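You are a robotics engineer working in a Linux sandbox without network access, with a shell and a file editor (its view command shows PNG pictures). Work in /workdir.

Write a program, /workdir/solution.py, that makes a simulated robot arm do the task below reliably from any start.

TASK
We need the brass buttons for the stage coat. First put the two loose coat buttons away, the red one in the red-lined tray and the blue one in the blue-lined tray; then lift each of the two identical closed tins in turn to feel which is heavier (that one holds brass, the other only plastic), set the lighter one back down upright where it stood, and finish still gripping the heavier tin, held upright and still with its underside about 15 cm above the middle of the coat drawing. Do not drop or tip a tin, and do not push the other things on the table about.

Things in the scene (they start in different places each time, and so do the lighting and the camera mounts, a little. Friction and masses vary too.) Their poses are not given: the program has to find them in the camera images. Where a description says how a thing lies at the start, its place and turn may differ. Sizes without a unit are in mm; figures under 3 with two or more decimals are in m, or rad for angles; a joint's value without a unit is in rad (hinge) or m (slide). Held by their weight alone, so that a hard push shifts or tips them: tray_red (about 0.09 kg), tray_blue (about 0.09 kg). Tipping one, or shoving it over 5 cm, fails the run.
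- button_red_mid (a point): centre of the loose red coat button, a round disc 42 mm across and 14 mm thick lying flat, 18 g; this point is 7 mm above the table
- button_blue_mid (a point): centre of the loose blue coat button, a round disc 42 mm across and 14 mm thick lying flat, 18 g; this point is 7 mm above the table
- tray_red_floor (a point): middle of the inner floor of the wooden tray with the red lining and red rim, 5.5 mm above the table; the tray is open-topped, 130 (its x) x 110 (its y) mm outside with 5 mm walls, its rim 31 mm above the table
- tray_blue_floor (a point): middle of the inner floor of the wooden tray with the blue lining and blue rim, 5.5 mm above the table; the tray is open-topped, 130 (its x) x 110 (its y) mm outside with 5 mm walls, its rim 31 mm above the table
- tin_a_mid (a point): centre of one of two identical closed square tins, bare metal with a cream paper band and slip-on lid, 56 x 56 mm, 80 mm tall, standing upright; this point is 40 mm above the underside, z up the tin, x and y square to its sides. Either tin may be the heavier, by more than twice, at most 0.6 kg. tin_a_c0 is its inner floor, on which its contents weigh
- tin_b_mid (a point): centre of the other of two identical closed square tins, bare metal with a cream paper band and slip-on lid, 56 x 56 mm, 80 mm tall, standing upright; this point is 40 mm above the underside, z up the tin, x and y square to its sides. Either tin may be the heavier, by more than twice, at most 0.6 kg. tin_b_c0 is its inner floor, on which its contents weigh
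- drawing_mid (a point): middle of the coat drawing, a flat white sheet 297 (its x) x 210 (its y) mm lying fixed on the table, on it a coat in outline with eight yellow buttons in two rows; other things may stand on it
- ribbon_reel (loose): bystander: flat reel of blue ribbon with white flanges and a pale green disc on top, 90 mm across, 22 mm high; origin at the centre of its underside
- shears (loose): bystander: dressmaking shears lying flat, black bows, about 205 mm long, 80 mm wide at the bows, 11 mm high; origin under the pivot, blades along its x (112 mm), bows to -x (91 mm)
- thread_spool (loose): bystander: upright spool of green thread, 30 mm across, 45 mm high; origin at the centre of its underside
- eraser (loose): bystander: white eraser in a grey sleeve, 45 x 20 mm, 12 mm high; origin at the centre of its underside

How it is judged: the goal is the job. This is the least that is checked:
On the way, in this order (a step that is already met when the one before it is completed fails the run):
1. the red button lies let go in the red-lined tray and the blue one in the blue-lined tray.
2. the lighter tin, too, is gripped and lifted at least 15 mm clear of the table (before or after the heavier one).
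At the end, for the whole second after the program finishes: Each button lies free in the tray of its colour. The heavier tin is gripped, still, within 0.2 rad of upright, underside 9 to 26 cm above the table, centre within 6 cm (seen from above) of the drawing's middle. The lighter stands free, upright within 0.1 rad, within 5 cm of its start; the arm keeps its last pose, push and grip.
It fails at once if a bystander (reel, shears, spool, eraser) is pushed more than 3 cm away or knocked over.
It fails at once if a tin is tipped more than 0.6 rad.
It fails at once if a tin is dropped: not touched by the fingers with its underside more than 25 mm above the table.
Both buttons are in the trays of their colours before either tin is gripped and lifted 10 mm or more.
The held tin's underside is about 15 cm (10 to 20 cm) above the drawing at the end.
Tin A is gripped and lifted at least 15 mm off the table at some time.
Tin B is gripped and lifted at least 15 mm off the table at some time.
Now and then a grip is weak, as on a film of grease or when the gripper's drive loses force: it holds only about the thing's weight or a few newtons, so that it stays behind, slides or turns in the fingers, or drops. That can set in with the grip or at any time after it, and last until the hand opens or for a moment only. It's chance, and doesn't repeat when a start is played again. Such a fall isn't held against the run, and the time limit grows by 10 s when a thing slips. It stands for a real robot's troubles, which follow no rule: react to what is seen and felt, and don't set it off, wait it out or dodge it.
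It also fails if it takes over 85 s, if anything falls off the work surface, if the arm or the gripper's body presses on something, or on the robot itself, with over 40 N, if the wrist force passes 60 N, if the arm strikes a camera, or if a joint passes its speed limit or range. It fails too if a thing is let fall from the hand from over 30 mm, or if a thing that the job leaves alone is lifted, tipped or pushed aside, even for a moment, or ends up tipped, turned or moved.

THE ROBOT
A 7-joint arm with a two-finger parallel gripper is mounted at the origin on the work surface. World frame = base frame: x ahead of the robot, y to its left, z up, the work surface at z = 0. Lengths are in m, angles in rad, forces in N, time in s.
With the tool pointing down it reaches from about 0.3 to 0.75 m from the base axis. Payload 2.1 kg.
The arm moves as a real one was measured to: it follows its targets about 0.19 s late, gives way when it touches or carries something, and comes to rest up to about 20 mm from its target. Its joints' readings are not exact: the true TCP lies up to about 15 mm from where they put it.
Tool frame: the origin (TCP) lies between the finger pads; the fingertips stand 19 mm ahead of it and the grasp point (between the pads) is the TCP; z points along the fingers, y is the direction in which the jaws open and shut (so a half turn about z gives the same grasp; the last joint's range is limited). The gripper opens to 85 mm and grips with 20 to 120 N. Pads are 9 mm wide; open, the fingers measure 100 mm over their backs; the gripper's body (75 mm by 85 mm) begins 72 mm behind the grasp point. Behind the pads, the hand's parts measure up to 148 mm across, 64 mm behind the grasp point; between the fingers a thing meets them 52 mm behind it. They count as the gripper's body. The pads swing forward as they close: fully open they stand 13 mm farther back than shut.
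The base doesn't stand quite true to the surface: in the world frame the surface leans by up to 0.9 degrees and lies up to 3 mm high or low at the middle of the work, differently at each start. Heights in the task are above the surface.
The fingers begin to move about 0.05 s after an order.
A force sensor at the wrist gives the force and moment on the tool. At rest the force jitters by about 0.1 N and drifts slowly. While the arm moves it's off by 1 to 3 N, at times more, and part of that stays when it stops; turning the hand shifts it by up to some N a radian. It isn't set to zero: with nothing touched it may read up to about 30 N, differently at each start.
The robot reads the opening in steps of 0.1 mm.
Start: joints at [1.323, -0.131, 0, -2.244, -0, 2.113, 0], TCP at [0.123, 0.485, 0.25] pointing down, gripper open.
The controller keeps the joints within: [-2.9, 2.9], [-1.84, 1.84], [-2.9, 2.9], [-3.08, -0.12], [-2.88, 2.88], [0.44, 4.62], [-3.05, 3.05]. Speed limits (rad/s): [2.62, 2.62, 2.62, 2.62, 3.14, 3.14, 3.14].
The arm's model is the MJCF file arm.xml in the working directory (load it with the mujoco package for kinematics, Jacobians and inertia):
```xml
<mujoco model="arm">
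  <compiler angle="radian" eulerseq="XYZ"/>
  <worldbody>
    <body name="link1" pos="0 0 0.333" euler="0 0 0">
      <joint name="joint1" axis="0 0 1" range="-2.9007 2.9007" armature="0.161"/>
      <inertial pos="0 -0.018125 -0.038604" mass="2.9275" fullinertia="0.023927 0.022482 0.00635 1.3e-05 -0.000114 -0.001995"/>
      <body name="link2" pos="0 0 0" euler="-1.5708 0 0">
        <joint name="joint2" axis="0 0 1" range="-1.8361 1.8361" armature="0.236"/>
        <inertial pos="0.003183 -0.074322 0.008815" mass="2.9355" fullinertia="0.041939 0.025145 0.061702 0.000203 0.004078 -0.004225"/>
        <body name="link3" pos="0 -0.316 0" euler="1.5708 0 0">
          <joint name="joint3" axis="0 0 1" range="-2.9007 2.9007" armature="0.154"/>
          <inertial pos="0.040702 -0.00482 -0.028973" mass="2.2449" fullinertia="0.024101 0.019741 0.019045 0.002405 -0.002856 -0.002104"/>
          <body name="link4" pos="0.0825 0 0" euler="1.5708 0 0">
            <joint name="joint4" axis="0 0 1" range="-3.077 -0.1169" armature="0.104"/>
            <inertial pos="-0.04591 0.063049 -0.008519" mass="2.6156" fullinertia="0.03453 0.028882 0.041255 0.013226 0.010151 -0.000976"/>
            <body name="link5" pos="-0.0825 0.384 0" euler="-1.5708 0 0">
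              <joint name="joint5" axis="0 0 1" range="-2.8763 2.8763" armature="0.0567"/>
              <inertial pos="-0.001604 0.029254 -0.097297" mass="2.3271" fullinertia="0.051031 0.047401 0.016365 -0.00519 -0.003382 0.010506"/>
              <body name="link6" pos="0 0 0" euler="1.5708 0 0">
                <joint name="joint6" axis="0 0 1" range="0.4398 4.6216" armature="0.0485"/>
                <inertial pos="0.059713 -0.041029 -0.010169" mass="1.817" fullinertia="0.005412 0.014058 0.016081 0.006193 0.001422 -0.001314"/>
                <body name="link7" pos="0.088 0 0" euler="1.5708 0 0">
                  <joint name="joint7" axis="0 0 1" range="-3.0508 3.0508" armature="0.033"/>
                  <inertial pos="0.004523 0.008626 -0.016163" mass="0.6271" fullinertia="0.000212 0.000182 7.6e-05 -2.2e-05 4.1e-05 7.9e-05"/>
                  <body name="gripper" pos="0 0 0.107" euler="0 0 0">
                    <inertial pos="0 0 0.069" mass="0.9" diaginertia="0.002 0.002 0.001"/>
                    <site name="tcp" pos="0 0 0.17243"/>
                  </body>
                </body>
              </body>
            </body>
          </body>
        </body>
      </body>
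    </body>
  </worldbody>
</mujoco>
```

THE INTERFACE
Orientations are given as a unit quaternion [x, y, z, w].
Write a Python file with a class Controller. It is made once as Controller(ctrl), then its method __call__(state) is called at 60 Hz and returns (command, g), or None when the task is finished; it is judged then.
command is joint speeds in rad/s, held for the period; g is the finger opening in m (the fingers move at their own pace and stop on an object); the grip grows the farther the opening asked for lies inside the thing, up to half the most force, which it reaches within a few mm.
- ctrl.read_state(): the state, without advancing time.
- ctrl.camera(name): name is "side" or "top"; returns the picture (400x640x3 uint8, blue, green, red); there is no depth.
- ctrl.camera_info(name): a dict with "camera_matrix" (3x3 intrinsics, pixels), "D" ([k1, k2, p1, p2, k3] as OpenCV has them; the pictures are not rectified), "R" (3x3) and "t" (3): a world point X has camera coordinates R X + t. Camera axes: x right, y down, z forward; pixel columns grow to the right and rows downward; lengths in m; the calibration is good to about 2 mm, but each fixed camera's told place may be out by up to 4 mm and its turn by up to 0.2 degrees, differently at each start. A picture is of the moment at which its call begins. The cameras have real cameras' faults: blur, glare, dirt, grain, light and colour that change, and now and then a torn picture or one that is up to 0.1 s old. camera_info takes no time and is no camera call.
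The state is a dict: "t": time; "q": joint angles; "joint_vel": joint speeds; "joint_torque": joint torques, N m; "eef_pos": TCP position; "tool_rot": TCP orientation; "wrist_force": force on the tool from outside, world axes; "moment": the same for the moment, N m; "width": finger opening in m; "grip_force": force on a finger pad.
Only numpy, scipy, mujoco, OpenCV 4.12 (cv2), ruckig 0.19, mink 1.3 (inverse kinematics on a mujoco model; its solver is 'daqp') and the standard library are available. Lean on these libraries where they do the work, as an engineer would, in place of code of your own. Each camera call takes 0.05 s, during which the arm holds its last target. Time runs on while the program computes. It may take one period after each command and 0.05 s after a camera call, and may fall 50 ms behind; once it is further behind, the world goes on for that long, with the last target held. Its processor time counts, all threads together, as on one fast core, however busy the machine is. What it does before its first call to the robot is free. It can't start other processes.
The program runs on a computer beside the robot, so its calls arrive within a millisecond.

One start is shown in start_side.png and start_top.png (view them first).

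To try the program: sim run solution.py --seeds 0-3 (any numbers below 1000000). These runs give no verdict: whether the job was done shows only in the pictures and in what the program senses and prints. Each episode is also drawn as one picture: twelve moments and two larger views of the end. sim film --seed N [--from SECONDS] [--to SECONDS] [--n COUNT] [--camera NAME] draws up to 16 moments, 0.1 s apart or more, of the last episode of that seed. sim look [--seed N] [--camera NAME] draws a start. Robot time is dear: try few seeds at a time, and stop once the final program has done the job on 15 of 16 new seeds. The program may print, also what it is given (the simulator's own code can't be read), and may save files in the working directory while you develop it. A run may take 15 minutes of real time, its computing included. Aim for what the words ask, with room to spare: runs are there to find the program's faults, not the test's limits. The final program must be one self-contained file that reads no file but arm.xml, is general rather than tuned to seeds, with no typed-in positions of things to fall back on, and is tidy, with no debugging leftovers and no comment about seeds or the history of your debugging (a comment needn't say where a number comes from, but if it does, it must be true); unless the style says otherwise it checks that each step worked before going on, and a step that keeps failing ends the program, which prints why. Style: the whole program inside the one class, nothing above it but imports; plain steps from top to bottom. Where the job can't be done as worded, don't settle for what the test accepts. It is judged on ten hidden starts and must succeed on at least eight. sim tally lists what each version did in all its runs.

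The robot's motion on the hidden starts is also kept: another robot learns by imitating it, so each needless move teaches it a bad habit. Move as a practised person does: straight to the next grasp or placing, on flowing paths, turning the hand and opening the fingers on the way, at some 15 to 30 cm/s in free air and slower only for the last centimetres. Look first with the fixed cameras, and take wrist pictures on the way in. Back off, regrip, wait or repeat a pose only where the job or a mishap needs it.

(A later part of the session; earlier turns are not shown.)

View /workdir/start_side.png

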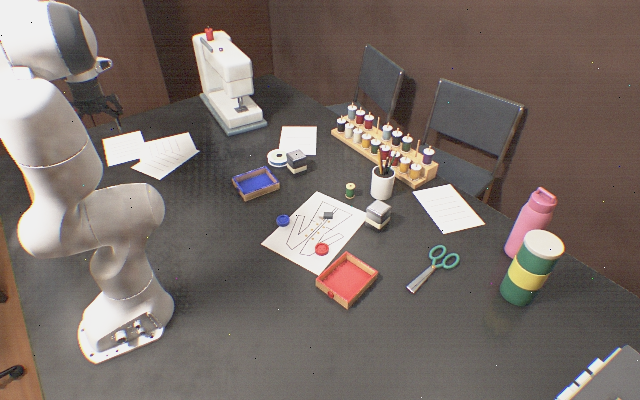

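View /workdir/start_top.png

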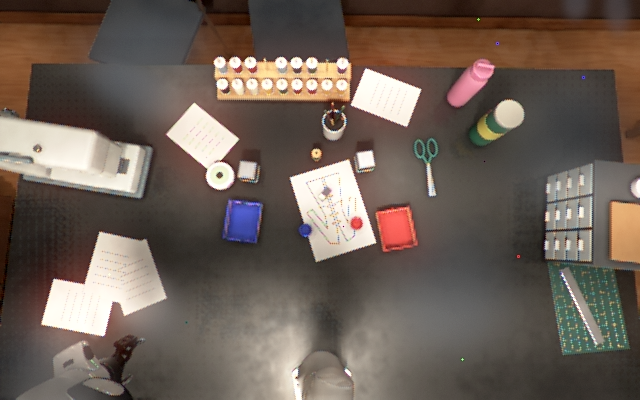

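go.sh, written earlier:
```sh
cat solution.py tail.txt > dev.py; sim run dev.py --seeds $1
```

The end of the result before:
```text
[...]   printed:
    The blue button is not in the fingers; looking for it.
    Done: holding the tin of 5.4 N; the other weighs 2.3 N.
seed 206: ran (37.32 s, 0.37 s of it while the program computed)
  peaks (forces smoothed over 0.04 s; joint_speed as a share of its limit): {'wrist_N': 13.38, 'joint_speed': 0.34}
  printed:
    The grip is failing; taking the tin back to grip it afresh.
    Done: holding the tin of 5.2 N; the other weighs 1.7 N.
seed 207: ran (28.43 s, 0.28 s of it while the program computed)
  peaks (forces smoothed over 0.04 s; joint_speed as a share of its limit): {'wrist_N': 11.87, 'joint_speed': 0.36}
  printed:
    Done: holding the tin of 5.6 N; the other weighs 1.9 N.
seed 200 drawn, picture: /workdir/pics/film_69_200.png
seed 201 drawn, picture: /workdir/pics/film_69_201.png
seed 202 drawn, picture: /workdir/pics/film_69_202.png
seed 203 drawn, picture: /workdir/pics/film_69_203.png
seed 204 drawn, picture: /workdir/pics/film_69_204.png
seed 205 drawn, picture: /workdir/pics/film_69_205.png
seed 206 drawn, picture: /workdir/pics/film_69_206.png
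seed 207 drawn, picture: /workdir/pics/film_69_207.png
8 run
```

```bash
cd /workdir; cat > mont.py <<'E'
import cv2,numpy as np,sys,glob,subprocess,shutil
T=[]
for s in sys.argv[2:]:
    f=cv2.imread(sorted(glob.glob(f'pics/film_*_{s}.png'))[-1])
    o=subprocess.run(f'sim look --seed {s} --camera top',shell=True,capture_output=True,text=True).stdout.split()[-1]; a=cv2.imread(o)
    top=f[675:,:600]; side=f[675:,600:]; k=450/400
    a=cv2.resize(a,None,fx=k,fy=k)[:,60:660]
    r=np.hstack([a[110:350,140:480],top[110:350,140:480],side[110:350,160:480]]); cv2.putText(r,s,(3,18),0,.6,(0,255,255),2); T.append(r)
cv2.imwrite(sys.argv[1],np.vstack([np.hstack(T[i:i+2]) for i in range(0,len(T),2)]))
E
python mont.py pics/m0.png 200 201 202 203 204 205 206 207; sim film --seed 202 --from 22 --to 33 --n 16 --camera side
```

View /workdir/pics/m0.png

```text
picture: /workdir/pics/part_0_202.png
```

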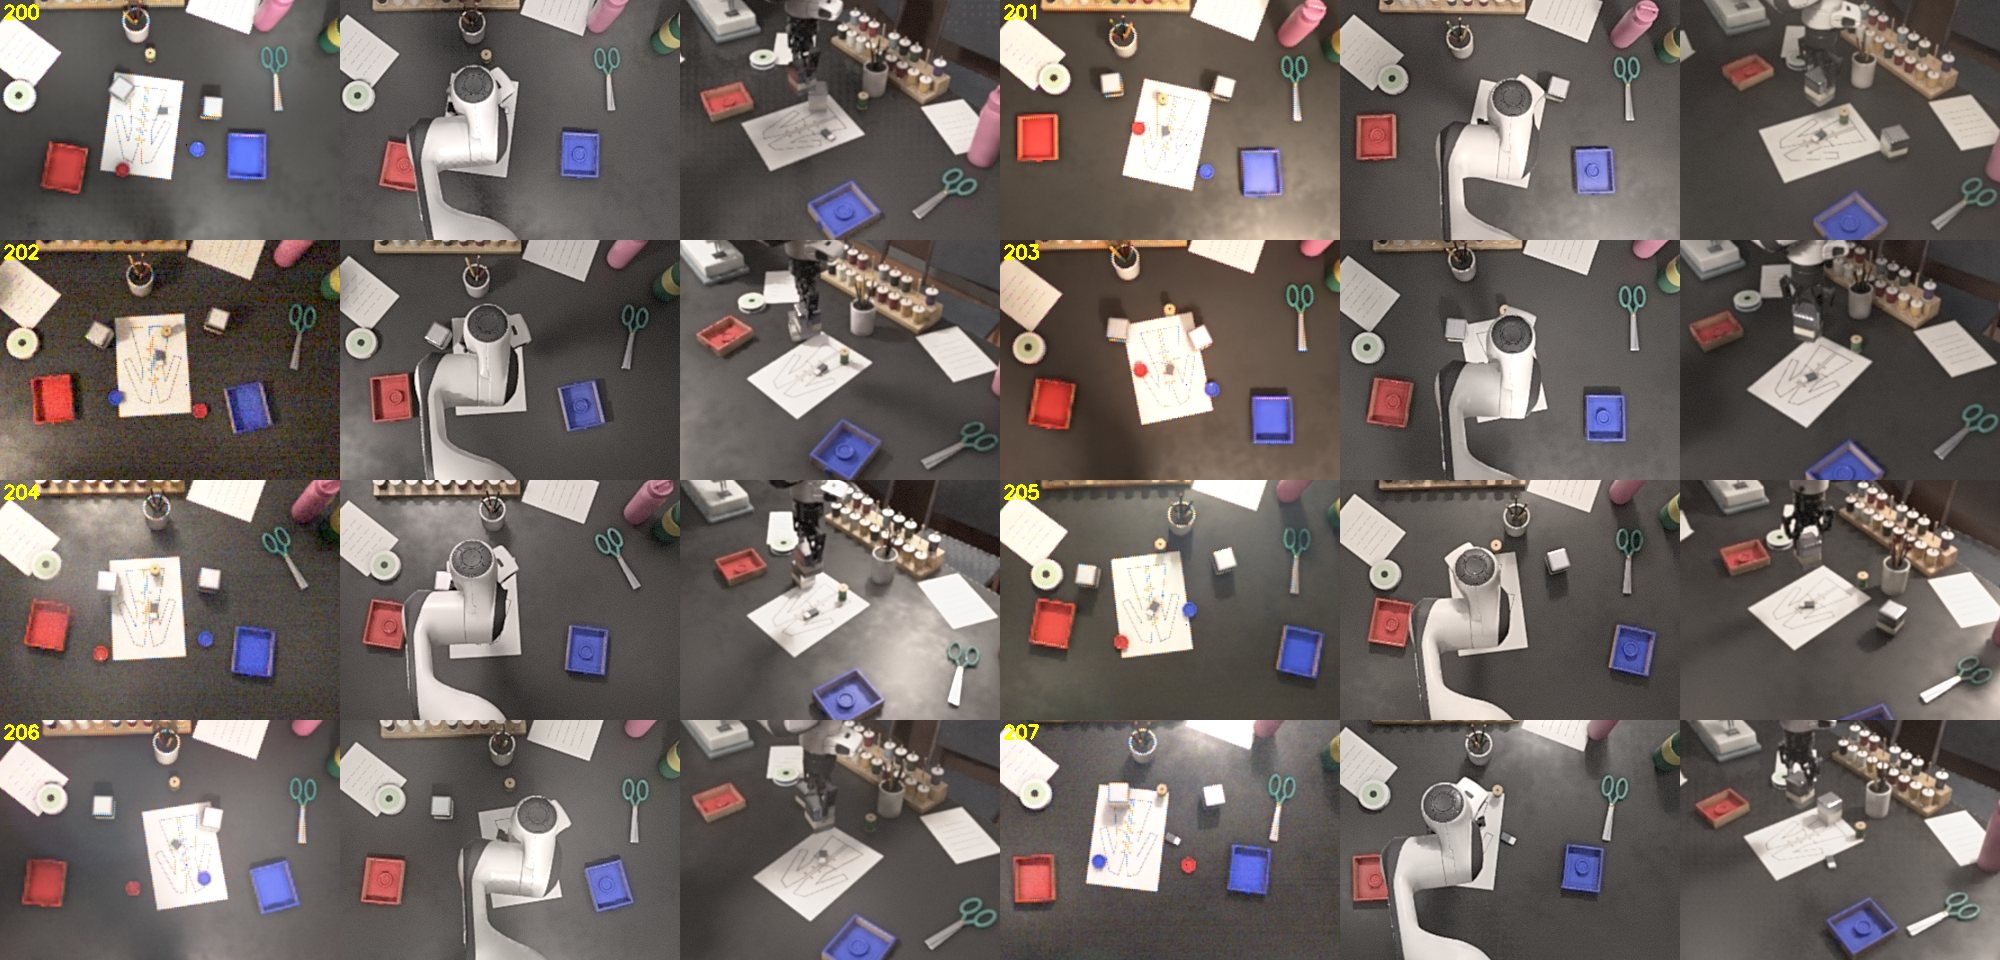

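View /workdir/pics/part_0_202.png

```bash
cd /workdir; sh go.sh 208-215 > out.txt; grep -v "drawn\|feel True\|printed" out.txt | cut -c1-130; python mont.py pics/m1.png 208 209 210 211 212 213 214 215
python - $(grep -o 'key [0-9]*' out.txt | cut -d' ' -f2) <<'E'
import sys,pickle,numpy as np
for k in sys.argv[1:]:
    L=pickle.load(open(f'data/r{k}.pkl','rb'))['log']; P=np.array([l['eef_pos'] for l in L]); t=np.array([l['t'] for l in L]); v=np.linalg.norm(P[4:]-P[:-4],axis=1)/(t[4:]-t[:-4])
    print(k,'vmax %.2f median moving %.2f'%(v.max(),np.median(v[v>.04])),'max err %.1f'%max(np.linalg.norm(l['err']) for l in L))
E
```

View /workdir/pics/m1.png

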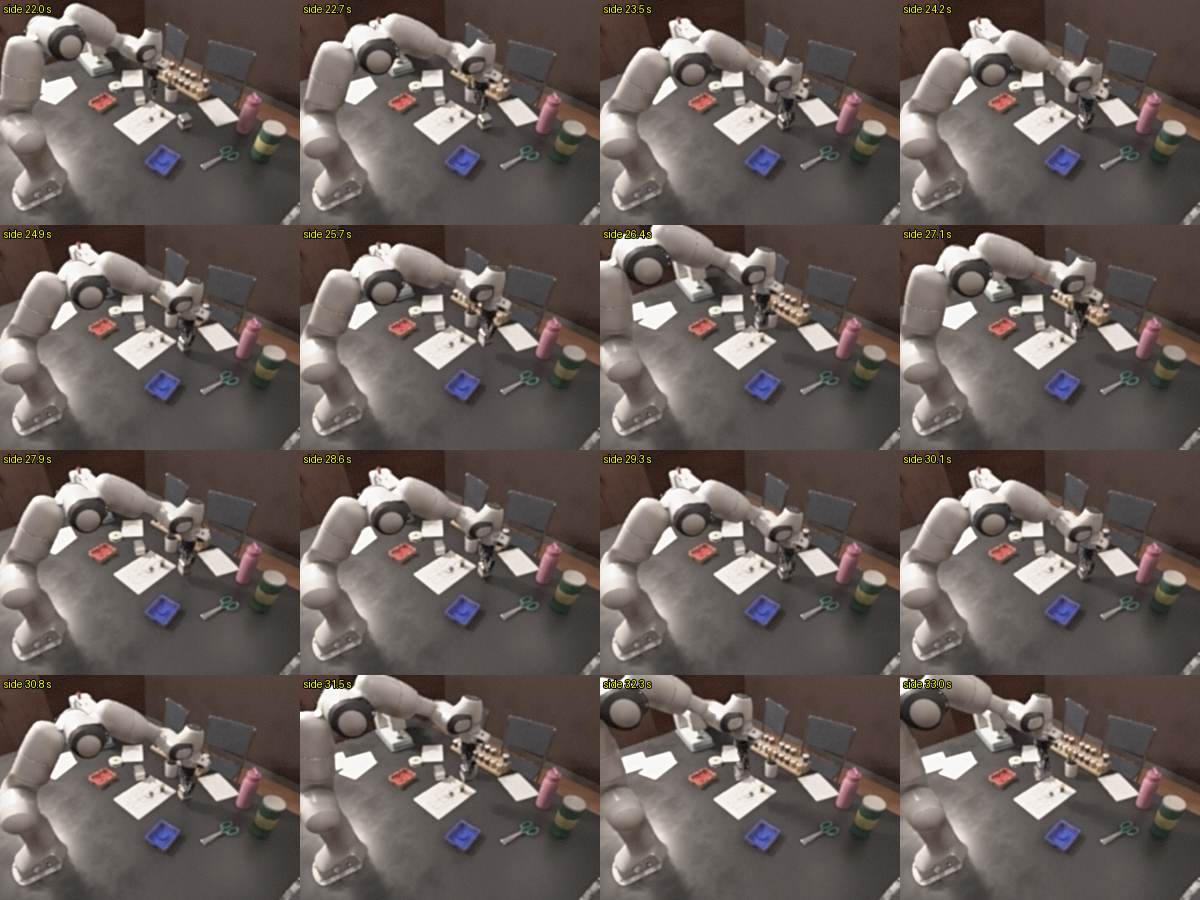

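```text
seed 208: ran (30.57 s, 0.45 s of it while the program computed)
  peaks (forces smoothed over 0.04 s; joint_speed as a share of its limit): {'wrist_N': 13.83, 'joint_speed': 0.45}
    0.00 survey 0.79 tins [(array([ 625.7, -148.3]), 11, 0.71), (array([625.5, 105.7]), 52, 0.61)] key 451544
    3.42 hand [ 2.2  7.1 -3.9] (array([-0.6, -0.4]), np.float32(0.33)) ('cap', array([3. , 7.8, 0. ]), 0.87)
    4.83 touch offset [ 2.7  8.1 -5.8] err [-0.6 -1.1  0.5]
    5.51 close True w 38.1 gf 60 yaw 0.52 err [-0.3 -0.4  4.2] [ 2.1  0.4 -0.5] dF [ 3.5  1.  -5.4]
    11.56 touch offset [ 2.7  8.1 -5.1] err [-1.2 -0.4 -0. ]
    12.22 close True w 38.4 gf 60 yaw 0.00 err [-1.  -0.4  3.6] [ 1.9  0.  -0.3] dF [ 2.8  0.4 -5.7]
    18.31 close True w 54.8 gf 65 yaw 0.91 err [-0.7  0.1  0.1] [0.5 0.1 1.7] dF [-0.5  0.3 -2.1]
    23.43 close True w 54.7 gf 68 yaw 0.19 err [-0.1  0.8  0.2] [0.3 0.3 0.9] dF [-1.4  1.2  8.6]
    23.59 WEAK [ 626.1 -148.1   53. ]
    The tin slipped; gripping it afresh.
    26.24 close True w 54.7 gf 69 yaw 0.19 err [ 0.2 -0.2 -0.3] [ 0.2 -0.3  0.4] dF [-2.4  2.7 15.3]
    Done: holding the tin of 5.6 N; the other weighs 2.4 N.
    29.11 end [544.9  29.9 201.1] sheet [548.8  31. ] F 5.5
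seed 209: ran (35.53 s, 0.42 s of it while the program computed)
  peaks (forces smoothed over 0.04 s; joint_speed as a share of its limit): {'wrist_N': 14.03, 'joint_speed': 0.35}
    0.00 survey 0.75 tins [(array([ 685.2, -133.5]), 27, 0.64), (array([595.1, 136.8]), 79, 0.56)] key 183983
    3.45 hand [-0.6  9.5 -4.3] (array([-1.8, -0.4]), np.float32(0.4)) ('cap', array([-0.5, 10.7,  0. ]), 0.94)
    4.88 touch offset [ 0.2 11.  -6.8] err [-1.2 -1.3  0.8]
    5.57 close True w 37.6 gf 60 yaw 0.52 err [-0.9 -0.4  4.5] [ 1.8  0.5 -0.6] dF [ 3.4  0.5 -4.5]
    12.07 touch offset [ 0.2 11.  -7.5] err [-1.2  0.4  0.2]
    12.73 close True w 38.2 gf 60 yaw 0.35 err [-1.1  0.4  3.7] [ 1.5 -0.4 -0.4] dF [ 3.2 -1.2 -6.2]
    18.03 close True w 54.7 gf 70 yaw 0.48 err [-0.2 -0.3  0.3] [0.3 0.1 1.1] dF [-3.9  2.8 19.1]
    23.20 close True w 54.8 gf 65 yaw -0.19 err [-0.2 -0.6 -0. ] [0.7 0.5 1.6] dF [-0.5  0.1 -2.1]
    28.42 close True w 54.7 gf 69 yaw 0.48 err [-0.1  0.4  0.3] [ 0.1 -0.1  1. ] dF [-2.7  1.7 11.4]
    28.60 WEAK [ 685.4 -133.9   53.2]
    The grip is failing; taking the tin back to grip it afresh.
    31.87 close True w 54.7 gf 70 yaw 0.48 err [ 0.7 -0.5 -0.1] [ 0.8 -0.4  0.6] dF [-3.1  3.5 17.6]
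    Done: holding the tin of 5.2 N; the other weighs 2.2 N.
    34.05 end [519.   44.5 200.5] sheet [523.7  46. ] F 5.3
seed 210: ran (33.07 s, 0.39 s of it while the program computed)
  peaks (forces smoothed over 0.04 s; joint_speed as a share of its limit): {'wrist_N': 13.9, 'joint_speed': 0.28}
    0.00 survey 0.74 tins [(array([ 613.2, -152.8]), 26, 0.72), (array([614.3, 255.5]), 72, 0.64)] key 142493
    3.23 hand [-5.7 10.8 -2.9] (array([-3.6, -0.2]), np.float32(0.39)) ('cap', array([-4.8, 11.3,  0. ]), 0.94)
    4.78 touch offset [-5.7 10.7 -2.8] err [ 0.  -1.1  0.9]
    5.44 close True w 38.3 gf 60 yaw 0.52 err [-0.2 -1.1  4.4] [ 1.8  0.5 -0.6] dF [  6.1   2.9 -11.1]
    11.29 touch offset [-5.7 10.7 -4.3] err [-1.4  0.5  0.1]
    11.96 close True w 38.6 gf 60 yaw 0.00 err [-1.2  0.4  3.7] [ 1.7  0.1 -0.2] dF [ 2.4 -0.9 -5.3]
    18.27 close True w 54.8 gf 67 yaw 0.46 err [-0.5  0.1  0.2] [0.  0.3 1. ] dF [-0.6  1.7  5.5]
    23.93 close True w 54.7 gf 65 yaw -0.31 err [-0.1 -0.5  0.2] [0.5 0.7 1.8] dF [-0.6 -0.  -2. ]
    29.61 close True w 54.8 gf 66 yaw 0.46 err [-0.3  0.3  0.1] [ 0.  -0.3  1.1] dF [ 0.2 -0.4 -3.9]
    Done: holding the tin of 4.9 N; the other weighs 1.9 N.
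    31.62 end [501.6   2.3 200.5] sheet [506.2   3.3] F 5.1
seed 211: ran (32.38 s, 0.38 s of it while the program computed)
  peaks (forces smoothed over 0.04 s; joint_speed as a share of its limit): {'wrist_N': 12.94, 'joint_speed': 0.49}
    0.00 survey 0.72 tins [(array([ 636.6, -118.5]), 18, 0.67), (array([630.5, 206.9]), 62, 0.62)] key 216517
    3.52 hand [-3.8  7.5 -3.6] (array([-2.4,  0.2]), np.float32(0.61)) ('cap', array([-3. ,  7.8,  0. ]), 0.81)
    4.99 touch offset [-3.6  7.9 -4.1] err [-0.4 -1.1  0.7]
    5.67 close True w 37.9 gf 60 yaw 0.35 err [-0.2 -0.7  4.3] [ 2.1  0.1 -0.6] dF [ 3.9  1.6 -7.3]
    11.74 touch offset [-3.6  7.9 -2.9] err [-0.3 -0.6  0.3]
    12.41 close True w 38.4 gf 60 yaw 0.00 err [-0.3 -0.6  3.9] [ 2.3 -0.3 -0.5] dF [ 6.5 -0.2 -9.6]
    18.39 close True w 54.9 gf 64 yaw 1.08 err [-0.4 -0.1  0.2] [ 0.4 -0.1  1.1] dF [ 0.1 -0.1 -3.4]
    23.73 close True w 54.7 gf 65 yaw 0.31 err [-0.1  0.9  0.2] [0.8 0.1 1.8] dF [-1.   0.5 -2.1]
    29.11 close True w 54.9 gf 68 yaw 1.08 err [-0.2 -0.8  0.2] [ 0.1 -0.1  0.9] dF [-5.9 -0.7 18.4]
    Done: holding the tin of 5.8 N; the other weighs 2.3 N.
    30.93 end [541.3  98.3 199.6] sheet [546.5  97.7] F 5.7
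seed 212: ran (33.22 s, 0.4 s of it while the program computed)
  peaks (forces smoothed over 0.04 s; joint_speed as a share of its limit): {'wrist_N': 13.45, 'joint_speed': 0.48}
    0.00 survey 0.73 tins [(array([ 645.2, -146.8]), 80, 0.66), (array([677.2, 150.3]), 73, 0.62)] key 92630
    3.43 hand [-3.6  2.5 -6.2] (array([-1.2,  1.8]), np.float32(0.47)) ('cap', array([-4.8,  3.7,  0. ]), 0.93)
    4.88 touch offset [-3.9  2.  -5.5] err [-0.7 -0.5  0.4]
    5.57 close True w 37.6 gf 60 yaw 0.52 err [-0.9 -1.   4. ] [ 2.2 -0.4 -0.3] dF [ 6.4  1.6 -9.8]
    11.80 touch offset [-3.9  2.  -7. ] err [-0.7  0.8  0.5]
    12.47 close True w 38.6 gf 60 yaw -0.87 err [-0.6  0.8  4. ] [ 1.8 -0.2 -0.5] dF [ 3.5 -1.8 -7.4]
    19.05 close True w 54.8 gf 65 yaw -0.29 err [-0.1 -0.   0.3] [0.4 0.1 0.9] dF [-0.1  0.  -1.5]
    24.30 close True w 54.8 gf 64 yaw -0.17 err [-0.   0.7  0.2] [ 0.9 -0.1  1.9] dF [-1.   0.1 -1.4]
    29.58 close True w 54.8 gf 65 yaw -0.29 err [-0.1 -0.5  0.3] [0.1 0.3 0.9] dF [ 0.   0.3 -2.6]
    Done: holding the tin of 5.2 N; the other weighs 2.0 N.
    31.75 end [509.2 -23.3 200.5] sheet [514.  -24.8] F 5.7
seed 213: ran (28.72 s, 0.39 s of it while the program computed)
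  peaks (forces smoothed over 0.04 s; joint_speed as a share of its limit): {'wrist_N': 11.42, 'joint_speed': 0.38}
    0.00 survey 0.74 tins [(array([ 656.3, -212. ]), 22, 0.7), (array([634. , 154.8]), 82, 0.64)] key 408234
    3.34 hand [-10.1   2.7  -3.5] (array([-3.4,  1.8]), np.float32(0.33)) ('cap', array([-9.5,  2.3,  0. ]), 0.86)
    4.81 touch offset [-9.7  3.4 -5. ] err [-1.1 -1.   0.5]
    5.49 close True w 37.7 gf 60 yaw 0.52 err [-0.7 -0.4  4.1] [ 1.9  0.4 -0.4] dF [ 3.5  1.3 -6.5]
    11.68 touch offset [-9.7  3.4 -4.8] err [-0.8 -0.4  0.5]
    12.34 close True w 38.6 gf 60 yaw 0.00 err [-0.7 -0.4  4. ] [ 2.2 -0.3 -0.5] dF [ 4.4  0.5 -7.7]
    18.51 close True w 54.8 gf 64 yaw -0.14 err [-0.6  0.5  0.2] [0.4 0.4 1.5] dF [-0.3  0.1 -1.8]
    24.04 close True w 54.8 gf 65 yaw 0.38 err [-0.1  0.3  0.3] [ 0.3 -0.4  1.2] dF [-1.6  0.3  3.8]
    Done: holding the tin of 5.2 N; the other weighs 2.1 N.
    27.27 end [526.3  52.2 200.9] sheet [529.5  53.7] F 5.1
seed 214: ran (27.37 s, 0.35 s of it while the program computed)
  peaks (forces smoothed over 0.04 s; joint_speed as a share of its limit): {'wrist_N': 12.11, 'joint_speed': 0.41}
    0.00 survey 0.75 tins [(array([652. , 131.2]), 4, 0.69), (array([ 634.3, -176.3]), 78, 0.57)] key 12517
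    3.52 hand [-4.  14.4 -3. ] (array([-4. , -0.8]), np.float32(0.27)) ('cap', array([-3., 15.,  0.]), 0.9)
    4.98 touch offset [-3.2 15.7 -6.4] err [-1.  -1.1  1.1]
    5.65 close True w 38.4 gf 60 yaw 0.52 err [-0.4 -0.2  4.6] [ 1.7  0.3 -0.9] dF [ 2.2  0.9 -5.1]
    11.85 touch offset [-3.2 15.7 -3.4] err [-0.8  0.2  0.6]
    12.52 close True w 38.4 gf 60 yaw 0.35 err [-0.8  0.3  4.1] [ 1.9 -0.4 -0.5] dF [ 6.  -2.3 -9.1]
    17.65 close True w 55.1 gf 64 yaw -0.21 err [-0.4  0.   0.3] [ 0.6 -0.1  1.7] dF [-0.3 -0.2 -1.9]
    22.97 close True w 54.8 gf 65 yaw 0.07 err [-0.2 -1.   0.2] [0.3 0.9 1.2] dF [ 0.1  0.5 -0.9]
    Done: holding the tin of 5.5 N; the other weighs 1.9 N.
    25.97 end [557.1 -79.6 201.2] sheet [560.2 -81.3] F 5.3
seed 215: ran (32.09 s, 0.39 s of it while the program computed)
  peaks (forces smoothed over 0.04 s; joint_speed as a share of its limit): {'wrist_N': 13.52, 'joint_speed': 0.31}
    0.00 survey 0.79 tins [(array([600. , -96.3]), 19, 0.66), (array([578.5, 149. ]), 77, 0.62)] key 258471
    3.38 hand [-1.2 12.7 -4. ] (array([-2.6, -0.8]), np.float32(0.52)) ('cap', array([-0.5, 13.7,  0. ]), 0.9)
    4.91 touch offset [-0.8 13.4 -5. ] err [-0.5 -1.2  1. ]
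    5.59 close True w 38.1 gf 60 yaw 0.52 err [-0.4 -0.5  4.5] [ 1.9  0.3 -0.6] dF [ 3.9  1.6 -7.2]
    11.86 touch offset [-0.8 13.4 -6.2] err [-0.5  0.4  0.2]
    12.53 close True w 38.6 gf 60 yaw 0.00 err [-0.3  0.2  3.8] [ 2.3 -0.4 -0.5] dF [ 3.2 -1.  -6.5]
    18.49 close True w 54.7 gf 70 yaw 0.34 err [-0.6 -0.4  0.1] [0.1 0.2 0.9] dF [-4.1  2.4 17.9]
    23.56 close True w 54.5 gf 66 yaw -0.24 err [-0.2 -0.6 -0. ] [0.7 0.4 1.6] dF [ 0.2  0.3 -1.3]
    28.68 close True w 54.7 gf 70 yaw 0.34 err [-0.4  0.3  0.1] [-0.1 -0.3  0.8] dF [-4.3  3.8 17.6]
    Done: holding the tin of 5.3 N; the other weighs 1.9 N.
    30.69 end [511.3  63.1 200.8] sheet [515.2  64.7] F 5.2
8 run
451544 vmax 0.31 median moving 0.18 max err 10.2
183983 vmax 0.33 median moving 0.18 max err 13.0
142493 vmax 0.32 median moving 0.20 max err 12.5
216517 vmax 0.32 median moving 0.18 max err 13.8
92630 vmax 0.34 median moving 0.18 max err 13.2
408234 vmax 0.32 median moving 0.20 max err 10.7
12517 vmax 0.30 median moving 0.19 max err 10.9
258471 vmax 0.31 median moving 0.19 max err 13.1
```

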